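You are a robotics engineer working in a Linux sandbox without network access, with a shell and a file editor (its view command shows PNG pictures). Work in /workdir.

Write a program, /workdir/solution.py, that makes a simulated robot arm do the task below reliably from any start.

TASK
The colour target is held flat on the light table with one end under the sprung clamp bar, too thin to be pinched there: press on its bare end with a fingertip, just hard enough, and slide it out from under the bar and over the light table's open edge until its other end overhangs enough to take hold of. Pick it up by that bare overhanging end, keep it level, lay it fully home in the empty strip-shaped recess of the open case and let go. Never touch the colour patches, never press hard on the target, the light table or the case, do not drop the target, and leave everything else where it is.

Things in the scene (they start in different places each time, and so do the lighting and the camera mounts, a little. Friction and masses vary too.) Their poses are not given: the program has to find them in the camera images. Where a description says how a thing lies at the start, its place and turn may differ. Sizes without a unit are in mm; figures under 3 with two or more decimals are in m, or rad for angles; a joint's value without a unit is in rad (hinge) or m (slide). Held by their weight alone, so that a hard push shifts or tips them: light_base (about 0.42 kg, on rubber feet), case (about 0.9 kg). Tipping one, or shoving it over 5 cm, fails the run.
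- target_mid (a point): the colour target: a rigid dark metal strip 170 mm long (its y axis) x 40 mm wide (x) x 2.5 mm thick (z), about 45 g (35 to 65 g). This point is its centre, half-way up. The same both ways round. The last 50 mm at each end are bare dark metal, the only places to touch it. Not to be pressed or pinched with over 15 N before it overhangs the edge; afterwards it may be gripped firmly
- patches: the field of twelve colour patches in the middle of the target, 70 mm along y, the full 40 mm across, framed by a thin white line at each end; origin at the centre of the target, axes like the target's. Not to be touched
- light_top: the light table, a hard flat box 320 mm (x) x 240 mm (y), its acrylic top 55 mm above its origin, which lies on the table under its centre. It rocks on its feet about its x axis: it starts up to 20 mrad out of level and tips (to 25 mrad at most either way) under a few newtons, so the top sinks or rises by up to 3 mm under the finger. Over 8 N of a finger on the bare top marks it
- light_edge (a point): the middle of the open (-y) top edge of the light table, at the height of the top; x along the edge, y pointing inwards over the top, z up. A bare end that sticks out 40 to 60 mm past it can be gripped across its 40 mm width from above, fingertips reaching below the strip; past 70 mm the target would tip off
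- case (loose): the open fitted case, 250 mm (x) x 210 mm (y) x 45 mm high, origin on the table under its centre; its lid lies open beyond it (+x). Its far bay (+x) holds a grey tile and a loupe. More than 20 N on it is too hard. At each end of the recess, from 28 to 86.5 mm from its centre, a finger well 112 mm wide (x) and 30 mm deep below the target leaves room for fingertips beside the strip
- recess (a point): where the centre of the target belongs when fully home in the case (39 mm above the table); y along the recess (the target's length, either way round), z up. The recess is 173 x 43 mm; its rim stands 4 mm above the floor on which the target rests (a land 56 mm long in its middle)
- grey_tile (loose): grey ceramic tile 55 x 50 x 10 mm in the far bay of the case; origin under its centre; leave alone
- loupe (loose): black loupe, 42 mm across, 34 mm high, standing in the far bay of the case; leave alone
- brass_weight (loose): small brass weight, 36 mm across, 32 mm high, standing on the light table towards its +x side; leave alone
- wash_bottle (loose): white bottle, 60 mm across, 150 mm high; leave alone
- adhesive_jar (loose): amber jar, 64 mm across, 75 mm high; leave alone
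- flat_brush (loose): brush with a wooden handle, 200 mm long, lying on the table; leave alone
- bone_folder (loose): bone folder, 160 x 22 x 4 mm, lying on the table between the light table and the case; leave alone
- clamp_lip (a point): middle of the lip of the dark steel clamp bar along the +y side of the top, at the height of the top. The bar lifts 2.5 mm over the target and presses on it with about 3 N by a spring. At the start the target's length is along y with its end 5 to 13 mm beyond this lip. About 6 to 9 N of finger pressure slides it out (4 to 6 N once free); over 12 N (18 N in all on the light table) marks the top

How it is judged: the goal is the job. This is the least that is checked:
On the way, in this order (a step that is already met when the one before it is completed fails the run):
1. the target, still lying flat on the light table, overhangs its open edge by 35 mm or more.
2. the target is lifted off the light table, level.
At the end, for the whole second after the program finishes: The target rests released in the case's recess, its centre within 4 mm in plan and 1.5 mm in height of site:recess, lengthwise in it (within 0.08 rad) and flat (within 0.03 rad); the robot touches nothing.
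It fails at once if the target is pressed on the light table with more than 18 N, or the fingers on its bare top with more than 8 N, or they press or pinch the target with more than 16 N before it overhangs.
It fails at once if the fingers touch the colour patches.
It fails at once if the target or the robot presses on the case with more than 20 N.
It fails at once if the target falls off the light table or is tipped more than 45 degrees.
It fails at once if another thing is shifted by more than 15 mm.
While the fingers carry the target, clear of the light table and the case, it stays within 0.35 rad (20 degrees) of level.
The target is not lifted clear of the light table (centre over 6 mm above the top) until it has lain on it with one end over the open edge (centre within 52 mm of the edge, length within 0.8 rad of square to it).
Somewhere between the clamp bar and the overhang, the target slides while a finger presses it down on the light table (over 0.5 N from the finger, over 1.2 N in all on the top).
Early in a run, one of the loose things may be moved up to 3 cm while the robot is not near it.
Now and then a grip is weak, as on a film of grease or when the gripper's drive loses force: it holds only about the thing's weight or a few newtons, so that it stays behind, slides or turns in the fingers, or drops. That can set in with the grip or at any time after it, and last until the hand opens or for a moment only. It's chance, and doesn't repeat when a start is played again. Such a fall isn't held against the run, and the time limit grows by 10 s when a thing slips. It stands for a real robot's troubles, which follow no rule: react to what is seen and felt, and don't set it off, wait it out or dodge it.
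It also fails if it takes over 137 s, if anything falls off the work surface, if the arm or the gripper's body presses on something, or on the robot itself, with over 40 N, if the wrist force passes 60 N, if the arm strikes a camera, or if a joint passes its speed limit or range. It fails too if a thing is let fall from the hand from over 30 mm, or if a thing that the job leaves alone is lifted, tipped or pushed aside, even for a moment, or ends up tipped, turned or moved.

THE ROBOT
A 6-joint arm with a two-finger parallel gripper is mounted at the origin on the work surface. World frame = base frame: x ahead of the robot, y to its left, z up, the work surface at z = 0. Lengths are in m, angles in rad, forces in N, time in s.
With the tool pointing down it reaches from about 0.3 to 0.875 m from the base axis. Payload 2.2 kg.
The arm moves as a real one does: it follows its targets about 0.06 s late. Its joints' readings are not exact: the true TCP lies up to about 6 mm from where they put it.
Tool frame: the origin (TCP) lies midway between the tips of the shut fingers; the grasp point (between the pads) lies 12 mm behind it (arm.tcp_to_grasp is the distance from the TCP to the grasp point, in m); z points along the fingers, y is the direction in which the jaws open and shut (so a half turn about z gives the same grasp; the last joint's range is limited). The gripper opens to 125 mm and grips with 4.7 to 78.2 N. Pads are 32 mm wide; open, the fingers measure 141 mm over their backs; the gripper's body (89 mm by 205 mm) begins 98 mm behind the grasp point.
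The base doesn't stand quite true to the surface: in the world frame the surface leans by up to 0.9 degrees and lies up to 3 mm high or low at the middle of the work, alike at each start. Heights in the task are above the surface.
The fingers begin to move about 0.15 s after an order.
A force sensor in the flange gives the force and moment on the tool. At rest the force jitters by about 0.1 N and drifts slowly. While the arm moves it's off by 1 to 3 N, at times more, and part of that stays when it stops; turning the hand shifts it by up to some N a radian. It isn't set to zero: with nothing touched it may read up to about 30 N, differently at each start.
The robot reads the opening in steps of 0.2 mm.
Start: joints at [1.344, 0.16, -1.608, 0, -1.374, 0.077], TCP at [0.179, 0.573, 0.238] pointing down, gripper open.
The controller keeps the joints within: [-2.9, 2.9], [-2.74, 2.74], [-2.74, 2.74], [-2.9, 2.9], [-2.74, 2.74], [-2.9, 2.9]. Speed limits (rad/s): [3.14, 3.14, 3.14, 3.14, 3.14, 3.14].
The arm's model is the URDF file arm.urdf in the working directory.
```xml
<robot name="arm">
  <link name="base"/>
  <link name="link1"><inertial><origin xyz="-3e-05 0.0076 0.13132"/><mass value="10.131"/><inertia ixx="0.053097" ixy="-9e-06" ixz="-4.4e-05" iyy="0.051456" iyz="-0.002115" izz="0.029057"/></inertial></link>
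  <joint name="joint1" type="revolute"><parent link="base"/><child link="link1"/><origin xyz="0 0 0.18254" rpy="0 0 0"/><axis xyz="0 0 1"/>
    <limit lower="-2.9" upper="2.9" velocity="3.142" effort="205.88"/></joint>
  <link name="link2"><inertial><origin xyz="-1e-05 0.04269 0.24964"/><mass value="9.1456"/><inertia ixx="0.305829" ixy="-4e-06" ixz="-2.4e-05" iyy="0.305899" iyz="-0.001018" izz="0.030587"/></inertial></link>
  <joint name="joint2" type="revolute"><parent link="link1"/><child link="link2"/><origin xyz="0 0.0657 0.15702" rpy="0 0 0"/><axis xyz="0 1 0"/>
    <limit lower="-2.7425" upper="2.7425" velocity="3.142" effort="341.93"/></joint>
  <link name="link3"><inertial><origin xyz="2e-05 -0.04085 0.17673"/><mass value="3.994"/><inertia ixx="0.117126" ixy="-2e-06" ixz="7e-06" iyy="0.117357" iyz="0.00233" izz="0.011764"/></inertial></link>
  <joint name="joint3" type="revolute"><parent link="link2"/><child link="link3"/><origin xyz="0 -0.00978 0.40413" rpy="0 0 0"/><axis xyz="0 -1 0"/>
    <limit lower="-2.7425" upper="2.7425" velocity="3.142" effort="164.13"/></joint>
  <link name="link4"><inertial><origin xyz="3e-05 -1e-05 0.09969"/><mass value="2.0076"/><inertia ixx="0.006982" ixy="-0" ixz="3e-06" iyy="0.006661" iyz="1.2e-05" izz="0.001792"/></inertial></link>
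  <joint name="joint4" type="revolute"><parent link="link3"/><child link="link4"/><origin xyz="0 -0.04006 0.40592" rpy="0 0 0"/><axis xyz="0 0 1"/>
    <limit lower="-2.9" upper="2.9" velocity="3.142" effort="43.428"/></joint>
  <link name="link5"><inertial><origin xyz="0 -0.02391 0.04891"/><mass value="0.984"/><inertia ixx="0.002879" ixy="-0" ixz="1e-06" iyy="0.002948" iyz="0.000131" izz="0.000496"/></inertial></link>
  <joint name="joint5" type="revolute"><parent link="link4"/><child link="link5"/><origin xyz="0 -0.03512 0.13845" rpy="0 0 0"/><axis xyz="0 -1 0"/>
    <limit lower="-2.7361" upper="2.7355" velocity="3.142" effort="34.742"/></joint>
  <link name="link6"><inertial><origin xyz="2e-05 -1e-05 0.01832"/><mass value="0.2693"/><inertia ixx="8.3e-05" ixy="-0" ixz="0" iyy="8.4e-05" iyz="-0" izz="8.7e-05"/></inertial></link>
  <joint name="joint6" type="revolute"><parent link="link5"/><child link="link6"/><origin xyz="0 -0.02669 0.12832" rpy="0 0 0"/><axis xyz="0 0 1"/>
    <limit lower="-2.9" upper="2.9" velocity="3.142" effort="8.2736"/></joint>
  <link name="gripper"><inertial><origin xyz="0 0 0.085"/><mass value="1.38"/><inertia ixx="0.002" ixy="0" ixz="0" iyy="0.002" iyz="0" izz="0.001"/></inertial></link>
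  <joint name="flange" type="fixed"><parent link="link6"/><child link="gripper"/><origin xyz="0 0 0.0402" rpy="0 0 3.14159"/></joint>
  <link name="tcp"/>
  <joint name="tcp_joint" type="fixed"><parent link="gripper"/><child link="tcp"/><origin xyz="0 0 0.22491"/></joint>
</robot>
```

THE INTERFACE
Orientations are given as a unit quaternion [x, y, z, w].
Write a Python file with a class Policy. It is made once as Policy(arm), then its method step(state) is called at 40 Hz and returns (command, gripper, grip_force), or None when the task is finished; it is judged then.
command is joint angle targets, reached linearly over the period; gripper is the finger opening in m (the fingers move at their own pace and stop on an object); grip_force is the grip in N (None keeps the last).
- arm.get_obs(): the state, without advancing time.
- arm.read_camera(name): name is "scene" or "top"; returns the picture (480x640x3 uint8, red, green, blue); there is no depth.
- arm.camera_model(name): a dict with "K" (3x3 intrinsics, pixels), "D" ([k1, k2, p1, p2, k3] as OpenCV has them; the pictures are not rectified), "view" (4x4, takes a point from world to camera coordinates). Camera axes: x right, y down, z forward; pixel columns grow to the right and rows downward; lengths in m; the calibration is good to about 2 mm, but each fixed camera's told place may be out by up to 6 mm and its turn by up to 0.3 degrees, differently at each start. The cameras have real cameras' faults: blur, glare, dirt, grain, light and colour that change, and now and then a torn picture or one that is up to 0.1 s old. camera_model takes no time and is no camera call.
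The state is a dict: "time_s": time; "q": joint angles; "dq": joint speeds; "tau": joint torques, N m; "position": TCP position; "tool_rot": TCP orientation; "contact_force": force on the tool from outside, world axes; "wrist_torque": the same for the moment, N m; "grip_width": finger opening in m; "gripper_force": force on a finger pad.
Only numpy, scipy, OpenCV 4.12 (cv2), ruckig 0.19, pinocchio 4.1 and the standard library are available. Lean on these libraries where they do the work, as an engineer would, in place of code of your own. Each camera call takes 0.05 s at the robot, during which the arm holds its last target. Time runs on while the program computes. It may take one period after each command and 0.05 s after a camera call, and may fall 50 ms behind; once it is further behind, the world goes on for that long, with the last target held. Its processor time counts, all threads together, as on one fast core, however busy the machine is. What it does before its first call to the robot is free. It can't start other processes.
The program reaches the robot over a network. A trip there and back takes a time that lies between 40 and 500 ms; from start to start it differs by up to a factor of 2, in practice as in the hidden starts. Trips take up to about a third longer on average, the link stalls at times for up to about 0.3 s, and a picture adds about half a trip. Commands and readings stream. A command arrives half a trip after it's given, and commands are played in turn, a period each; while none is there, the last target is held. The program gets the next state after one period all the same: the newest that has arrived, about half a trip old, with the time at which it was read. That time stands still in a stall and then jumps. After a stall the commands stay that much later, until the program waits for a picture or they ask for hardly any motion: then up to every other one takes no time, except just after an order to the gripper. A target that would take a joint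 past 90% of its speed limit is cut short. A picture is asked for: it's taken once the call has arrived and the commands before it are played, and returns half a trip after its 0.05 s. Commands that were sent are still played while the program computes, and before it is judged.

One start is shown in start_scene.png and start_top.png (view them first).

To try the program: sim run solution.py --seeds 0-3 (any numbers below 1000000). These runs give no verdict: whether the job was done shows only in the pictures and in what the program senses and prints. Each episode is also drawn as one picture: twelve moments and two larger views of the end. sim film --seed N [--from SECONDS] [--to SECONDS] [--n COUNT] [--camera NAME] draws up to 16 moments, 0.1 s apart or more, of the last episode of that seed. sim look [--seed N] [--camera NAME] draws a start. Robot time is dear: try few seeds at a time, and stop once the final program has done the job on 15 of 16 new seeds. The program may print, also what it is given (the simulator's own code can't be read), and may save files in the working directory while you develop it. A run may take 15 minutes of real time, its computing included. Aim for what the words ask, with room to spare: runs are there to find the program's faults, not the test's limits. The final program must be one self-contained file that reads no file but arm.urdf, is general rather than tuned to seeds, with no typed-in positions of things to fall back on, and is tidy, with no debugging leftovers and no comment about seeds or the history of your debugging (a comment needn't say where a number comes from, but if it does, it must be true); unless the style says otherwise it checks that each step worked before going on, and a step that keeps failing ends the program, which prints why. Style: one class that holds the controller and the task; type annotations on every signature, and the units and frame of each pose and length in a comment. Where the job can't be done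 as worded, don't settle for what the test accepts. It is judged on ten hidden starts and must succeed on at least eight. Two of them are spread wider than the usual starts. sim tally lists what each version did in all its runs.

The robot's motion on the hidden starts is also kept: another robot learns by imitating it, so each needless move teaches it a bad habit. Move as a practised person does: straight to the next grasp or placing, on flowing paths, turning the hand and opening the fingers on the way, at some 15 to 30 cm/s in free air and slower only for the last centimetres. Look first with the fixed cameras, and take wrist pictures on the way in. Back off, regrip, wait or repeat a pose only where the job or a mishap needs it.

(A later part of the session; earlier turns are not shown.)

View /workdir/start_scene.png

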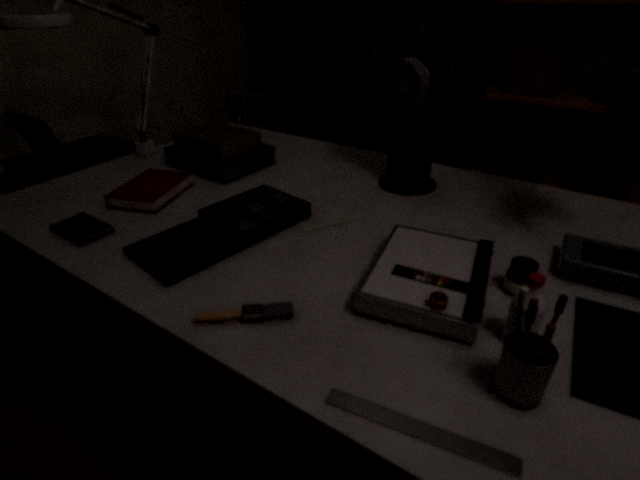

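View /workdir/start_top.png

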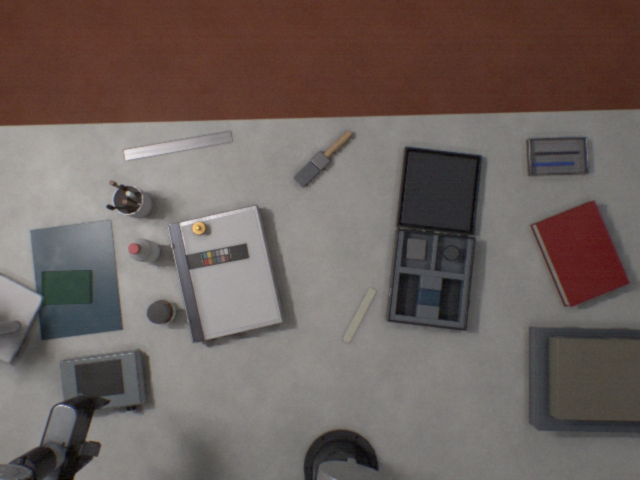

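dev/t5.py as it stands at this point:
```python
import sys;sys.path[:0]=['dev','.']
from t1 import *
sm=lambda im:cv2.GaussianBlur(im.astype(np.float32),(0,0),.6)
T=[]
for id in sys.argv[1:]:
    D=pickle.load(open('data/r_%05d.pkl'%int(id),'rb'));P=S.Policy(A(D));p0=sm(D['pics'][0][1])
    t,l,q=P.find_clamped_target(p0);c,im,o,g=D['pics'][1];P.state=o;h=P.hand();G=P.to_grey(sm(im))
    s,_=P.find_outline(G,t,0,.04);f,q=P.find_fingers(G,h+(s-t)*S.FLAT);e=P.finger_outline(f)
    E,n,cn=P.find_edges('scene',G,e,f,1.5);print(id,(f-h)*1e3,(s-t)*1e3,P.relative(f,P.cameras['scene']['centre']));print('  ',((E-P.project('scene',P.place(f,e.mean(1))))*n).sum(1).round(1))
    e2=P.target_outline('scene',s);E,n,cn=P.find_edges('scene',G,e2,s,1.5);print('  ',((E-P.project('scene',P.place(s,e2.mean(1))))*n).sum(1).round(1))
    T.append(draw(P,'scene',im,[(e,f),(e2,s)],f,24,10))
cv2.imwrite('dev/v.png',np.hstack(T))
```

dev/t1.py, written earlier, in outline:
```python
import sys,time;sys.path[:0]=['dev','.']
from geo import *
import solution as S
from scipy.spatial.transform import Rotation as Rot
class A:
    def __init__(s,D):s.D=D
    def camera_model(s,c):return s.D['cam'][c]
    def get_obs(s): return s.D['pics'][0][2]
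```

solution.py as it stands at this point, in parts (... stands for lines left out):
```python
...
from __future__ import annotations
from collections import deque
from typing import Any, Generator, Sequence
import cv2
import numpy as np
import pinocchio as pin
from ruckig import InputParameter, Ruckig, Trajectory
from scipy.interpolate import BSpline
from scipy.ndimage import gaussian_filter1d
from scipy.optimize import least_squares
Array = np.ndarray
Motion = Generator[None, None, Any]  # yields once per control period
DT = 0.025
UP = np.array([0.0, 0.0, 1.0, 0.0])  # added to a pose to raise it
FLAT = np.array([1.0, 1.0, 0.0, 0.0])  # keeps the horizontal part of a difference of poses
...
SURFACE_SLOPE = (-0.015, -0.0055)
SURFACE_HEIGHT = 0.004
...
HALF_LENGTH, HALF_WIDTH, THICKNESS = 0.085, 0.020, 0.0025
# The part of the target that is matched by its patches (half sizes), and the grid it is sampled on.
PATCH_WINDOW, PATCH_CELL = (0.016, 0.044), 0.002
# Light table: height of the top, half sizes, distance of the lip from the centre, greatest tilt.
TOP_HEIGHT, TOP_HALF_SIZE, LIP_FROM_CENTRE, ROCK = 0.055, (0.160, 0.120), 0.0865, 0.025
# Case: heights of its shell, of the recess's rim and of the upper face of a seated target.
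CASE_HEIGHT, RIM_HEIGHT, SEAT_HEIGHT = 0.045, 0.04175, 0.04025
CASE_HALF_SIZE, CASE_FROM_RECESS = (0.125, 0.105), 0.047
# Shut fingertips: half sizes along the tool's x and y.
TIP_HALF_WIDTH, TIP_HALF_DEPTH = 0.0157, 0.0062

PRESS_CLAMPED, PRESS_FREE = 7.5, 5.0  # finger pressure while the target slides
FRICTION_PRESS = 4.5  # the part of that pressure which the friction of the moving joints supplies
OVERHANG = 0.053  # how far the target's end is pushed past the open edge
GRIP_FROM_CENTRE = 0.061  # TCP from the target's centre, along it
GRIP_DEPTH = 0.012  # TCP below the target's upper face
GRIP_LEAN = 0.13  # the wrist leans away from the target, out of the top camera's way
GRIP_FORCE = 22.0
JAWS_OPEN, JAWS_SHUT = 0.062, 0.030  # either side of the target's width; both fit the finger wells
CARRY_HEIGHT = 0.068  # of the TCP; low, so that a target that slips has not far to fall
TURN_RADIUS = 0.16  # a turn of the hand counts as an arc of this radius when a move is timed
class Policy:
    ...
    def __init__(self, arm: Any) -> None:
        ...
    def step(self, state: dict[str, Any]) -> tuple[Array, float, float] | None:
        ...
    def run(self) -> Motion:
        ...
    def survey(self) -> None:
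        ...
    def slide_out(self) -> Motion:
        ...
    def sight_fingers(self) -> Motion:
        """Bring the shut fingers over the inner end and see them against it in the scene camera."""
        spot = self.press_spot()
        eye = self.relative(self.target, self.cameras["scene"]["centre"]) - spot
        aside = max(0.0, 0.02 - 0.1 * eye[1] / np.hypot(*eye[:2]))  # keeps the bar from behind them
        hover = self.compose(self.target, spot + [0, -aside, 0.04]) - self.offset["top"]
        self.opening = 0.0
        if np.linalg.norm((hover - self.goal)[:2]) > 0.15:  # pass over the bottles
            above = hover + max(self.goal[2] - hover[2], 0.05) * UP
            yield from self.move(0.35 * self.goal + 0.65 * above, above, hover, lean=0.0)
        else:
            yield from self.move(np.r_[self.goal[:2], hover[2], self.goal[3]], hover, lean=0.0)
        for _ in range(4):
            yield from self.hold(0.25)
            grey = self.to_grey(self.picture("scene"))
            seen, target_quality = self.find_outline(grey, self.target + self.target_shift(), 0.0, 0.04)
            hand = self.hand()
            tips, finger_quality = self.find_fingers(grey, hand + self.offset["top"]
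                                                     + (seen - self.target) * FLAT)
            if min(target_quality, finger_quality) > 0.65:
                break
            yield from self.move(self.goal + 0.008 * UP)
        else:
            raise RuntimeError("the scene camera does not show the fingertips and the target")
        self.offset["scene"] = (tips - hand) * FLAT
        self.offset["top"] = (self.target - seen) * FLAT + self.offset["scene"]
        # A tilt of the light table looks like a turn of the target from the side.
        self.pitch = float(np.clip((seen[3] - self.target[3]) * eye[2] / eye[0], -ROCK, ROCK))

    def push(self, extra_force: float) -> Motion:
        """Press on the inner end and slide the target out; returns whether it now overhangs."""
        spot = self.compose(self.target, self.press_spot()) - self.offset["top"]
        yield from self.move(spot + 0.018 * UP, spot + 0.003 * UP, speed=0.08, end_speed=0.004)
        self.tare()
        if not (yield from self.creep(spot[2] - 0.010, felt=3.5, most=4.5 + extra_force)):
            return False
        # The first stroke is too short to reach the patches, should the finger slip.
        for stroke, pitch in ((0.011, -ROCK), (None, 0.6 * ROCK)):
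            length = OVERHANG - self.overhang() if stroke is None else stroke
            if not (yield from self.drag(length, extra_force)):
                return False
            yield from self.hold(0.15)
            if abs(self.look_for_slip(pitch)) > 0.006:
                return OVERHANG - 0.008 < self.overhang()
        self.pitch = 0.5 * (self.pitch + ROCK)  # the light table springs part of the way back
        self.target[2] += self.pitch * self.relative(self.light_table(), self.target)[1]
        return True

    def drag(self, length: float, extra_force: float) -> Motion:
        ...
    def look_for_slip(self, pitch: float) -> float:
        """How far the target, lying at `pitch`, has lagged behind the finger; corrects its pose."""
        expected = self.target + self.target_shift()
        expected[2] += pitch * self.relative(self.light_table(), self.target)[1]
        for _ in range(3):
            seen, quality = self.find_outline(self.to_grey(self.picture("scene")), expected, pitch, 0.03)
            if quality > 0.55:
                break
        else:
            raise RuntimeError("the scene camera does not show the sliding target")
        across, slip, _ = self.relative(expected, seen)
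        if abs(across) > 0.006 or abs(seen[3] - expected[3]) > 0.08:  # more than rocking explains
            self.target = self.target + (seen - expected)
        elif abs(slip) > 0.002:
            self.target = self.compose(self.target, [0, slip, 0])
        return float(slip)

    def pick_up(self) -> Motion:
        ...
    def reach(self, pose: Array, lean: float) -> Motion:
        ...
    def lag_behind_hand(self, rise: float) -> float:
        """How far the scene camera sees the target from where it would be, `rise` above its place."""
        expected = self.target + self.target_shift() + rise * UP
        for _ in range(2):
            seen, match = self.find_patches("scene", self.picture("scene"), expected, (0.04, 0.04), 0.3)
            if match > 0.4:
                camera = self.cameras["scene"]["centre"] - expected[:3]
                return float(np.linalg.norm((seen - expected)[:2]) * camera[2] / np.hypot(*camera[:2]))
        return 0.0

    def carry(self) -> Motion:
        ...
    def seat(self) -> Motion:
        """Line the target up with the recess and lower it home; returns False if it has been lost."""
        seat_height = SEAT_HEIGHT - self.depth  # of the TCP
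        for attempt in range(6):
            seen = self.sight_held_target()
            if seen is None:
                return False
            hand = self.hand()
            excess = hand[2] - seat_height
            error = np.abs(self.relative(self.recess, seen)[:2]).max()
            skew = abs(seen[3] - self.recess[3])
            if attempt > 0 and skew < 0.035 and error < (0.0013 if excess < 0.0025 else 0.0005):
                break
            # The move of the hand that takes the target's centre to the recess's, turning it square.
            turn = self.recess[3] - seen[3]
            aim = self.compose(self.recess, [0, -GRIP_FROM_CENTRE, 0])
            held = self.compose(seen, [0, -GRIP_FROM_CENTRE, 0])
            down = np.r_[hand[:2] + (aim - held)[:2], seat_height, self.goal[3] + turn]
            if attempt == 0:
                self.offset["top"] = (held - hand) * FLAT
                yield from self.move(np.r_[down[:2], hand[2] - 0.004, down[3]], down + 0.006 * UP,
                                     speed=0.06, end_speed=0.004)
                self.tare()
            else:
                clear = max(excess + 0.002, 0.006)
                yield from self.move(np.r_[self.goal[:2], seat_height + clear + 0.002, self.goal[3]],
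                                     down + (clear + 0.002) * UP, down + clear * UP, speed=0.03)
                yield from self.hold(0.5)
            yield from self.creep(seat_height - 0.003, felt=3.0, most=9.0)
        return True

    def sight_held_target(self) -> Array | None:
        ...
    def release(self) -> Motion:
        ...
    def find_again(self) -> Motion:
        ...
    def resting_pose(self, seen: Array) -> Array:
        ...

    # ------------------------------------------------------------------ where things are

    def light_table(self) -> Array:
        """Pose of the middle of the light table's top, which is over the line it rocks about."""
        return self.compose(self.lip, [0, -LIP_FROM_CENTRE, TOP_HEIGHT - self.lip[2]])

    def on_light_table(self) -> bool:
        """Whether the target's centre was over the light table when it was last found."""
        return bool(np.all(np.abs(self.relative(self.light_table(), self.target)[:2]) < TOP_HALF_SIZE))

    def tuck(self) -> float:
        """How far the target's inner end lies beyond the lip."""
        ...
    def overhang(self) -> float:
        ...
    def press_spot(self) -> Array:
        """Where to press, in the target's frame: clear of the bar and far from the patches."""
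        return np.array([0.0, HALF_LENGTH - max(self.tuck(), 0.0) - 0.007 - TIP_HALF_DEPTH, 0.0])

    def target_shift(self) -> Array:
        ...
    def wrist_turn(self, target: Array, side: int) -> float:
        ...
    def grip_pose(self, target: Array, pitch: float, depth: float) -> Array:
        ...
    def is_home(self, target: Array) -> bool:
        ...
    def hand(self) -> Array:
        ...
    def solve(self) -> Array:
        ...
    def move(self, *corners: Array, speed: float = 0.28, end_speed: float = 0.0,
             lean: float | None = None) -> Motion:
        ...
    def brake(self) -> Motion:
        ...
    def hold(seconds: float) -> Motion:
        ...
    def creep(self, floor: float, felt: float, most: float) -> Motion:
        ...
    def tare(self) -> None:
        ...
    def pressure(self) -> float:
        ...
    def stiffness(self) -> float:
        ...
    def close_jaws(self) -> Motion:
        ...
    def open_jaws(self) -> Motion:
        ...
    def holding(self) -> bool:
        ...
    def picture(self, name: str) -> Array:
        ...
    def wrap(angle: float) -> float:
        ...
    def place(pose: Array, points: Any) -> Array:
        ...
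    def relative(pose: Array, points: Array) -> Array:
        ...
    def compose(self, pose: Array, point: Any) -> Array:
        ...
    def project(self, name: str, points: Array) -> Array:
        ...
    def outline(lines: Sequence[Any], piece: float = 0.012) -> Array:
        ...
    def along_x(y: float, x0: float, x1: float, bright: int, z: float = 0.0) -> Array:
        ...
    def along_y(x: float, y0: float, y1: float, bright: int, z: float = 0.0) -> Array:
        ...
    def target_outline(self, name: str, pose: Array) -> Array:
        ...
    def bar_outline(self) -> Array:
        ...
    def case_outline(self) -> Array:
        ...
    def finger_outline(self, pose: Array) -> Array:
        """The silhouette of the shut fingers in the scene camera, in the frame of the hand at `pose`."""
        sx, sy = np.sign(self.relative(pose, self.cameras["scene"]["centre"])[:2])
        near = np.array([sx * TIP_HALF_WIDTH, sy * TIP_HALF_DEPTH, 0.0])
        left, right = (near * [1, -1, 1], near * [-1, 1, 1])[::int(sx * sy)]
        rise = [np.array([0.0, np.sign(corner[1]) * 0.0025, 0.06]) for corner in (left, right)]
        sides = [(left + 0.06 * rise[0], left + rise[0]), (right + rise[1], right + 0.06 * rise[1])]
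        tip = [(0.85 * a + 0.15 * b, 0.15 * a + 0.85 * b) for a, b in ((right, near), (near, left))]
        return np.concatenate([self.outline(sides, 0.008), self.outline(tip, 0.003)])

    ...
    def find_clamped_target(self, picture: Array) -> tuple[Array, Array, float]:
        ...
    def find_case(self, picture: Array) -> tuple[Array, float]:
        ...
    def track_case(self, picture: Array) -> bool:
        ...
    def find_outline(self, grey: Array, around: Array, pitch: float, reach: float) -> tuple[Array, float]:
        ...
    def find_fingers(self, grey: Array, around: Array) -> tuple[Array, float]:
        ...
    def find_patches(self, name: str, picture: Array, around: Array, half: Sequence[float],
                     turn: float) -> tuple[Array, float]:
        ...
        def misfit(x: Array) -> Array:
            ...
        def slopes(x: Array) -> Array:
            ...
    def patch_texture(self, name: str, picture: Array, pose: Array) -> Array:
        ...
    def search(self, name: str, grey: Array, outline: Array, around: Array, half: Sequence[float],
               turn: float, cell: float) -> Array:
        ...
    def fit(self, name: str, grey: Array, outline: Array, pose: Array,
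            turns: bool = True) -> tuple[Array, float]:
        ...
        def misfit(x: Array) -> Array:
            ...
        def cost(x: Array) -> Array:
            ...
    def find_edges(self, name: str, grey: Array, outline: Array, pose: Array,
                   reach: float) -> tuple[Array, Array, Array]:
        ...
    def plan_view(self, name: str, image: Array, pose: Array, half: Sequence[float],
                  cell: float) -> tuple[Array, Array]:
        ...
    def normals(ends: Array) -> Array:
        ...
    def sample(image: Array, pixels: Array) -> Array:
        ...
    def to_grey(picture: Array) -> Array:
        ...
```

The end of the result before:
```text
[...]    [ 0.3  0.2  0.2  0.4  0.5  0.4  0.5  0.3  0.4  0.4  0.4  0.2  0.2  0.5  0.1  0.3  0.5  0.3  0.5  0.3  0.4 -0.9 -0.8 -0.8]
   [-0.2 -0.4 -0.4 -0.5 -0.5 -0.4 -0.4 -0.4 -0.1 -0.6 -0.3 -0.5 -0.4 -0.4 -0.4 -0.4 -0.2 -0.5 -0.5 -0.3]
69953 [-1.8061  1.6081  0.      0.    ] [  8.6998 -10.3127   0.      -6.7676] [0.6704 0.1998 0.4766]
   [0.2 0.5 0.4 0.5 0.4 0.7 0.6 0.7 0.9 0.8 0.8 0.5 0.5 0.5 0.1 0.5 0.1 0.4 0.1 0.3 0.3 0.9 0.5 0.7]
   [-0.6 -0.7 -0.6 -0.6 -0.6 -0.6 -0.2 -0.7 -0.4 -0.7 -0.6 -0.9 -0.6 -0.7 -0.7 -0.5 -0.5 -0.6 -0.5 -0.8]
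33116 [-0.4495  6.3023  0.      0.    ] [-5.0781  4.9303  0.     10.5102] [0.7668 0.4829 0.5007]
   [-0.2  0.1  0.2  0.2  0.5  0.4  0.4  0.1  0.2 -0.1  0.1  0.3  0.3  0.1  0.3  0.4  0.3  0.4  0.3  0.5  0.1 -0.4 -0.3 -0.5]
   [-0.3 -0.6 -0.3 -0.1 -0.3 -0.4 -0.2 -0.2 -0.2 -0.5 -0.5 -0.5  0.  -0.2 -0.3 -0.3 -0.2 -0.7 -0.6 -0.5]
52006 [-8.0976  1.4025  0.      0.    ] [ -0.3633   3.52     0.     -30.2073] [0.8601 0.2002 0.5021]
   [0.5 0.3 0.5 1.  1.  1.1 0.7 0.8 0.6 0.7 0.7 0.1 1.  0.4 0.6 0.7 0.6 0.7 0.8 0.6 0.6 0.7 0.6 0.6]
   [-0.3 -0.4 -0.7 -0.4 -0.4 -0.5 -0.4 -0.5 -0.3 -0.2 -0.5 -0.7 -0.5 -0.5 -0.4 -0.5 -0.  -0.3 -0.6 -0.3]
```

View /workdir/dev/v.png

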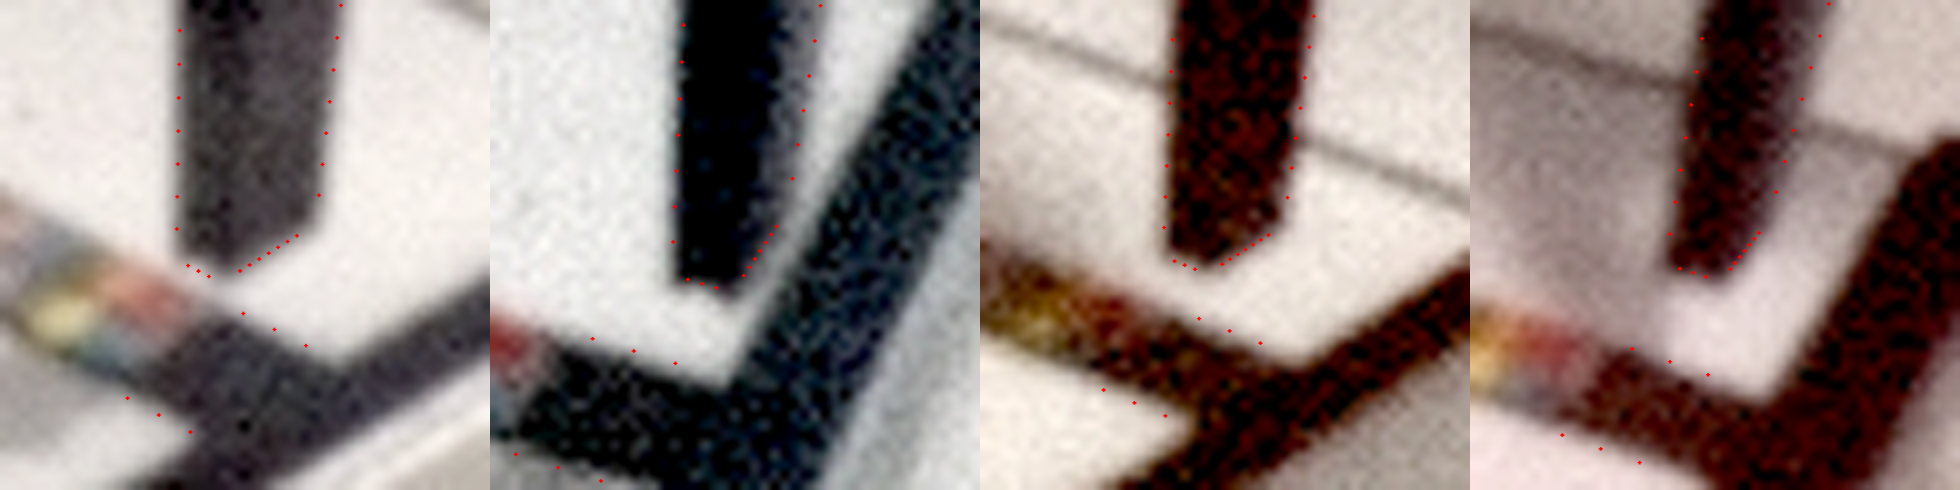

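```bash
cd /workdir; for d in 0.0075 0.008 0.0088; do sed -i "s/^TIP_HALF_WIDTH, TIP_HALF_DEPTH = .*/TIP_HALF_WIDTH, TIP_HALF_DEPTH = 0.016, $d/" solution.py; echo $d; python3 dev/t5.py 45877 69953 33116 52006 | awk 'NR%3!=0'; done
```

```text
0.0075
45877 [-14.529   -4.3743   0.       0.    ] [-18.8713  -8.58     0.      19.8464] [0.6023 0.4748 0.5151]
   [-0.2 -0.3 -0.3 -0.1 -0.1 -0.2 -0.1 -0.2 -0.2 -0.2 -0.2 -0.4 -0.4 -0.1 -0.3 -0.1 -0.2 -0.1 -0.1 -0.2 -0.1 -1.  -1.  -1. ]
69953 [0.5324 2.641  0.     0.    ] [  8.6998 -10.3127   0.      -6.7676] [0.668  0.1991 0.4766]
   [-0.5 -0.3 -0.4 -0.3 -0.4 -0.1 -0.1 -0.   0.2  0.  -0.2 -0.2 -0.3 -0.3 -0.7 -0.3 -0.7 -0.8 -0.8 -0.5 -0.5  0.1 -0.4 -0.2]
33116 [0.5162 6.7588 0.     0.    ] [-5.0781  4.9303  0.     10.5102] [0.7659 0.4823 0.5007]
   [-0.7 -0.5 -0.4 -0.4 -0.1 -0.2 -0.2 -0.5 -0.5 -0.6 -0.5 -0.4 -0.3 -0.6 -0.2 -0.2 -0.3 -0.1 -0.3 -0.  -0.4 -0.6 -0.7 -0.8]
52006 [-5.8328  1.7747  0.      0.    ] [ -0.3633   3.52     0.     -30.2073] [0.8579 0.1998 0.5021]
   [-0.2 -0.5 -0.2  0.1  0.2  0.3 -0.   0.2  0.  -0.  -0.2 -0.5  0.3 -0.3 -0.1 -0.2  0.  -0.2  0.1 -0.4 -0.1  0.   0.   0.1]
0.008
45877 [-14.8032  -4.4791   0.       0.    ] [-18.8713  -8.58     0.      19.8464] [0.6026 0.4749 0.5151]
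   [-0.4 -0.5 -0.5 -0.3 -0.2 -0.3 -0.3 -0.5 -0.4 -0.4 -0.5 -0.6 -0.6 -0.3 -0.3 -0.2 -0.4 -0.2 -0.2 -0.3 -0.2 -0.8 -1.  -0.9 -0.8]
69953 [1.2905 3.0052 0.     0.    ] [  8.6998 -10.3127   0.      -6.7676] [0.6672 0.1988 0.4766]
   [-0.8 -0.6 -0.6 -0.5 -0.7 -0.4 -0.4 -0.3 -0.2 -0.3 -0.5 -0.5 -0.6 -0.6 -1.  -0.6 -1.1 -1.1 -1.2 -1.1 -0.9 -0.  -0.4 -0.6 -0.1]
33116 [0.8137 6.8534 0.     0.    ] [-5.0781  4.9303  0.     10.5102] [0.7656 0.4822 0.5007]
   [-0.9 -0.7 -0.6 -0.5 -0.3 -0.4 -0.3 -0.6 -0.6 -0.8 -0.5 -0.3 -0.4 -0.8 -0.4 -0.4 -0.5 -0.3 -0.4 -0.3 -0.6 -0.7 -0.7 -0.6 -0.8]
52006 [-4.4185  2.0507  0.      0.    ] [ -0.3633   3.52     0.     -30.2073] [0.8565 0.1995 0.5021]
   [-0.5 -0.7 -0.5 -0.2 -0.   0.1 -0.3 -0.1 -0.2 -0.2 -0.5 -0.7  0.1 -0.5 -0.3 -0.5 -0.2 -0.4 -0.3 -0.6 -0.6 -0.3 -0.4 -0.3 -0.3]
0.0088
45877 [-14.776   -4.4765   0.       0.    ] [-18.8713  -8.58     0.      19.8464] [0.6026 0.4749 0.5151]
   [-0.7 -0.8 -0.7 -0.6 -0.5 -0.6 -0.6 -0.8 -0.7 -0.6 -0.7 -1.  -0.9 -0.6 -0.6 -0.5 -0.7 -0.4 -0.6 -0.6 -0.5 -0.8 -1.  -0.9 -0.8]
69953 [3.3735 3.9873 0.     0.    ] [  8.6998 -10.3127   0.      -6.7676] [0.665  0.1981 0.4766]
   [-1.2 -1.  -1.1 -0.9 -1.1 -0.8 -0.9 -0.8 -0.7 -0.8 -1.  -0.9 -1.1 -1.  -1.6 -1.8 -1.7 -1.8 -1.6 -1.7 -1.3 -0.7 -1.  -1.3 -0.8]
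33116 [1.7421 7.1314 0.     0.    ] [-5.0781  4.9303  0.     10.5102] [0.7647 0.4818 0.5007]
   [-1.3 -1.1 -0.9 -0.9 -0.7 -0.8 -0.7 -0.9 -0.9 -1.1 -1.  -0.7 -0.7 -1.1 -0.8 -0.8 -0.9 -0.6 -0.8 -0.6 -1.  -0.9 -0.9 -0.8 -0.9]
52006 [-2.5722  2.2856  0.      0.    ] [ -0.3633   3.52     0.     -30.2073] [0.8546 0.1993 0.5021]
   [-1.  -1.1 -1.  -0.8 -0.5 -0.4 -0.8 -0.4 -0.6 -0.5 -0.9 -1.  -0.3 -0.8 -0.8 -1.  -0.8 -0.7 -0.6 -1.  -1.3 -0.7 -0.8 -0.7 -0.7]
```

```bash
cd /workdir; python3 - <<'E'
s=open('solution.py').read()
def rep(a,b):
    global s
    assert s.count(a)==1,a
    s=s.replace(a,b)
rep('''# Shut fingertips: half sizes along the tool's x and y.
TIP_HALF_WIDTH, TIP_HALF_DEPTH = 0.016, 0.0088''','''# Shut fingertips: half sizes along the tool's x and y, and how far above the TCP they seem to end.
TIP_HALF_WIDTH, TIP_HALF_DEPTH, TIP_RISE = 0.016, 0.008, 0.0018''')
rep("sy * TIP_HALF_DEPTH, 0.0])","sy * TIP_HALF_DEPTH, TIP_RISE])")
rep("- 0.007 - TIP_HALF_DEPTH","- 0.006 - TIP_HALF_DEPTH")
rep("GRIP_FROM_CENTRE = 0.061","GRIP_FROM_CENTRE = 0.060")
rep('''        self.offset["scene"] = (tips - hand) * FLAT
        self.offset["top"] = (self.target - seen) * FLAT + self.offset["scene"]
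        # A tilt of the light table looks like a turn of the target from the side.
        self.pitch = float(np.clip((seen[3] - self.target[3]) * eye[2] / eye[0], -ROCK, ROCK))
''','''        # From the side, a tilt of the light table looks like a turn of the target.
        self.pitch = float(np.clip((seen[3] - self.target[3]) * eye[2] / eye[0], -ROCK, ROCK))
        seen, _ = self.find_outline(grey, self.rocked(seen, self.pitch), self.pitch, 0.004)
        self.offset["scene"] = (tips - hand) * FLAT
        self.offset["top"] = (self.target - seen) * FLAT + self.offset["scene"]
''')
rep('''        expected = self.target + self.target_shift()
        expected[2] += pitch * self.relative(self.light_table(), self.target)[1]
''','''        expected = self.rocked(self.target + self.target_shift(), pitch)
''')
rep('''        self.target[2] += self.pitch * self.relative(self.light_table(), self.target)[1]
''','''        self.target = self.rocked(self.target, self.pitch)
''')
rep('''    def on_light_table(self)''','''    def rocked(self, pose: Array, pitch: float) -> Array:
        """`pose` at the height of the target's face when the light table is tilted by `pitch`."""
        height = TOP_HEIGHT + THICKNESS + pitch * self.relative(self.light_table(), self.target)[1]
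        return np.r_[pose[:2], height, pose[3]]

    def on_light_table(self)''')
rep("elif abs(slip) > 0.002:","elif abs(slip) > 0.004:")
rep("spot + 0.003 * UP, speed=0.08","spot + 0.002 * UP, speed=0.10")
rep("most=4.5 + extra_force","most=5.0 + extra_force")
rep("down + 0.006 * UP,","down + 0.005 * UP,")
rep('''            yield from self.creep(seat_height - 0.003, felt=3.0, most=9.0)
''','''            yield from self.creep(seat_height - 0.003, felt=2.0, most=11.0)
            self.goal[2] = max(self.goal[2], self.hand()[2] - 0.0003)
''')
open('solution.py','w').write(s)
E
mkdir -p looks; for s in $(seq 100 147); do f=$(sim look --seed $s --camera top | sed 's/picture: //'); mv $f looks/$s.png; done
cat > dev/t6.py <<'E'
import sys;sys.path[:0]=['dev','.']
from t1 import *
sm=lambda im:cv2.GaussianBlur(im.astype(np.float32),(0,0),.6)
D=load()[0];P=S.Policy(A(D));T=[]
for f in sorted(glob.glob('looks/*.png')):
    im=cv2.imread(f)[...,::-1];p=sm(im);t,l,q=P.find_clamped_target(p);r,q2=P.find_case(p);P.target,P.lip=t,l
    print(f[6:9],t[[0,1,3]].round(2),r[[0,1,3]].round(2),'%.2f %.2f tuck %.1f dyaw %.2f'%(q,q2,P.tuck()*1e3,t[3]-l[3]))
    a=im[...,::-1].copy()
    for p_ in(t,r): cv2.circle(a,tuple(P.project('top',p_[:3]).astype(int).tolist()),4,(0,255,0),-1)
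    cv2.putText(a,f[6:9],(90,130),0,.7,(0,255,255),2);T.append(cv2.resize(a[100:400,80:600],None,fx=.6,fy=.6))
cv2.imwrite('dev/v.png',np.vstack([np.hstack(T[i:i+6]) for i in range(0,48,6)]))
E
python3 dev/t6.py
```

View /workdir/dev/v.png

```text
100 [ 0.64  0.26 -0.21] [ 0.46 -0.27  0.02] 0.91 0.82 tuck 16.7 dyaw -0.04
101 [ 0.7   0.12 -0.01] [ 0.48 -0.27 -0.11] 0.93 0.96 tuck 10.4 dyaw -0.03
102 [0.46 0.19 0.02] [ 0.49 -0.26 -0.16] 0.87 0.78 tuck 15.5 dyaw 0.06
103 [0.47 0.1  0.14] [ 0.53 -0.2  -0.26] 0.81 0.96 tuck 12.7 dyaw -0.01
104 [ 0.53  0.22 -0.04] [ 0.56 -0.31 -0.14] 0.85 1.00 tuck 14.5 dyaw -0.02
105 [ 0.66  0.26 -0.04] [ 0.51 -0.33 -0.02] 0.78 1.00 tuck 10.4 dyaw -0.03
106 [ 0.57  0.26 -0.11] [ 0.52 -0.23  0.19] 0.91 0.84 tuck 12.0 dyaw 0.06
107 [ 0.48  0.17 -0.04] [ 0.49 -0.23 -0.06] 0.89 0.80 tuck 11.3 dyaw -0.04
108 [0.56 0.25 0.15] [ 0.49 -0.29 -0.15] 0.94 1.00 tuck 7.1 dyaw 0.02
109 [ 0.65  0.17 -0.03] [ 0.43 -0.21 -0.25] 0.93 0.96 tuck 12.1 dyaw 0.06
110 [ 0.46  0.21 -0.01] [ 0.43 -0.2   0.12] 0.91 0.86 tuck 15.4 dyaw -0.00
111 [0.5  0.15 0.04] [ 0.51 -0.36  0.07] 0.93 0.76 tuck 18.9 dyaw -0.04
112 [ 0.61  0.29 -0.18] [ 0.57 -0.31  0.17] 0.93 1.00 tuck 10.7 dyaw 0.02
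113 [0.5  0.1  0.06] [ 0.45 -0.35  0.17] 0.89 0.86 tuck 12.0 dyaw 0.03
114 [ 0.53  0.23 -0.12] [ 0.45 -0.2  -0.08] 0.94 0.92 tuck 10.3 dyaw -0.06
115 [0.5  0.14 0.13] [ 0.44 -0.37  0.22] 0.76 0.84 tuck 7.3 dyaw -0.01
116 [0.59 0.27 0.2 ] [ 0.41 -0.34  0.1 ] 0.91 1.00 tuck 10.4 dyaw -0.00
117 [0.5  0.17 0.02] [ 0.44 -0.18 -0.09] 0.93 0.98 tuck 15.5 dyaw -0.04
118 [ 0.54  0.13 -0.05] [ 0.51 -0.22  0.08] 0.85 0.96 tuck 16.2 dyaw 0.05
119 [ 0.41  0.19 -0.05] [ 0.54 -0.42 -0.04] 0.89 0.82 tuck 14.6 dyaw -0.06
120 [0.58 0.15 0.09] [ 0.45 -0.3  -0.25] 0.96 0.78 tuck 12.9 dyaw 0.02
121 [0.49 0.34 0.15] [ 0.45 -0.24 -0.16] 0.81 0.94 tuck 10.7 dyaw -0.04
122 [0.51 0.28 0.16] [ 0.52 -0.31  0.2 ] 0.87 0.78 tuck 16.0 dyaw 0.01
123 [0.57 0.14 0.  ] [ 0.53 -0.37  0.03] 0.87 0.84 tuck 10.0 dyaw 0.00
124 [0.48 0.29 0.08] [ 0.42 -0.27  0.12] 0.89 1.00 tuck 16.4 dyaw -0.02
125 [ 0.53  0.29 -0.15] [ 0.54 -0.34 -0.28] 0.91 1.00 tuck 13.9 dyaw -0.05
126 [0.55 0.29 0.15] [ 0.51 -0.34  0.14] 0.91 0.80 tuck 16.4 dyaw -0.05
127 [0.52 0.28 0.09] [ 0.51 -0.36 -0.07] 0.91 0.90 tuck 15.3 dyaw -0.05
128 [ 0.67  0.28 -0.05] [ 0.48 -0.25 -0.28] 0.93 0.76 tuck 14.9 dyaw -0.02
129 [0.64 0.22 0.15] [ 0.47 -0.23 -0.07] 0.91 1.00 tuck 14.7 dyaw -0.02
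130 [ 0.49  0.23 -0.13] [ 0.42 -0.31  0.08] 0.93 0.70 tuck 11.3 dyaw 0.01
131 [ 0.65  0.1  -0.11] [ 0.5  -0.31 -0.26] 0.93 1.00 tuck 14.2 dyaw 0.05
132 [0.55 0.22 0.15] [ 0.49 -0.27 -0.16] 0.96 1.00 tuck 15.3 dyaw -0.02
133 [0.53 0.17 0.05] [ 0.45 -0.27 -0.15] 0.93 0.82 tuck 17.9 dyaw 0.02
134 [0.61 0.23 0.1 ] [ 0.5  -0.25 -0.04] 0.93 0.88 tuck 13.9 dyaw -0.02
135 [0.52 0.19 0.21] [ 0.47 -0.3   0.07] 0.91 0.86 tuck 12.5 dyaw 0.01
136 [ 0.66  0.09 -0.01] [ 0.49 -0.34 -0.14] 0.89 1.00 tuck 10.3 dyaw 0.04
137 [0.63 0.09 0.06] [ 0.5  -0.29 -0.12] 0.78 0.80 tuck 12.5 dyaw -0.00
138 [0.67 0.25 0.2 ] [ 0.47 -0.42  0.2 ] 0.93 0.80 tuck 11.5 dyaw 0.02
139 [0.7  0.15 0.2 ] [ 0.46 -0.32 -0.05] 0.80 0.76 tuck 16.4 dyaw 0.04
140 [ 0.59  0.3  -0.06] [ 0.53 -0.23 -0.22] 0.91 1.00 tuck 7.9 dyaw 0.05
141 [ 0.6   0.22 -0.1 ] [ 0.46 -0.31 -0.22] 0.94 1.00 tuck 10.9 dyaw 0.03
142 [0.61 0.16 0.18] [ 0.46 -0.21 -0.26] 0.93 0.98 tuck 10.2 dyaw -0.01
143 [0.5  0.3  0.03] [ 0.51 -0.37 -0.01] 0.89 1.00 tuck 11.1 dyaw -0.05
144 [ 0.59  0.21 -0.01] [ 0.47 -0.25 -0.08] 0.96 1.00 tuck 10.7 dyaw -0.00
145 [ 0.42  0.13 -0.06] [ 0.43 -0.33 -0.18] 0.94 1.00 tuck 13.5 dyaw 0.05
146 [ 0.56  0.24 -0.12] [ 0.45 -0.33  0.06] 0.87 0.84 tuck 12.9 dyaw -0.05
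147 [ 0.54  0.25 -0.02] [ 0.43 -0.35  0.25] 0.93 0.82 tuck 15.7 dyaw -0.05
```

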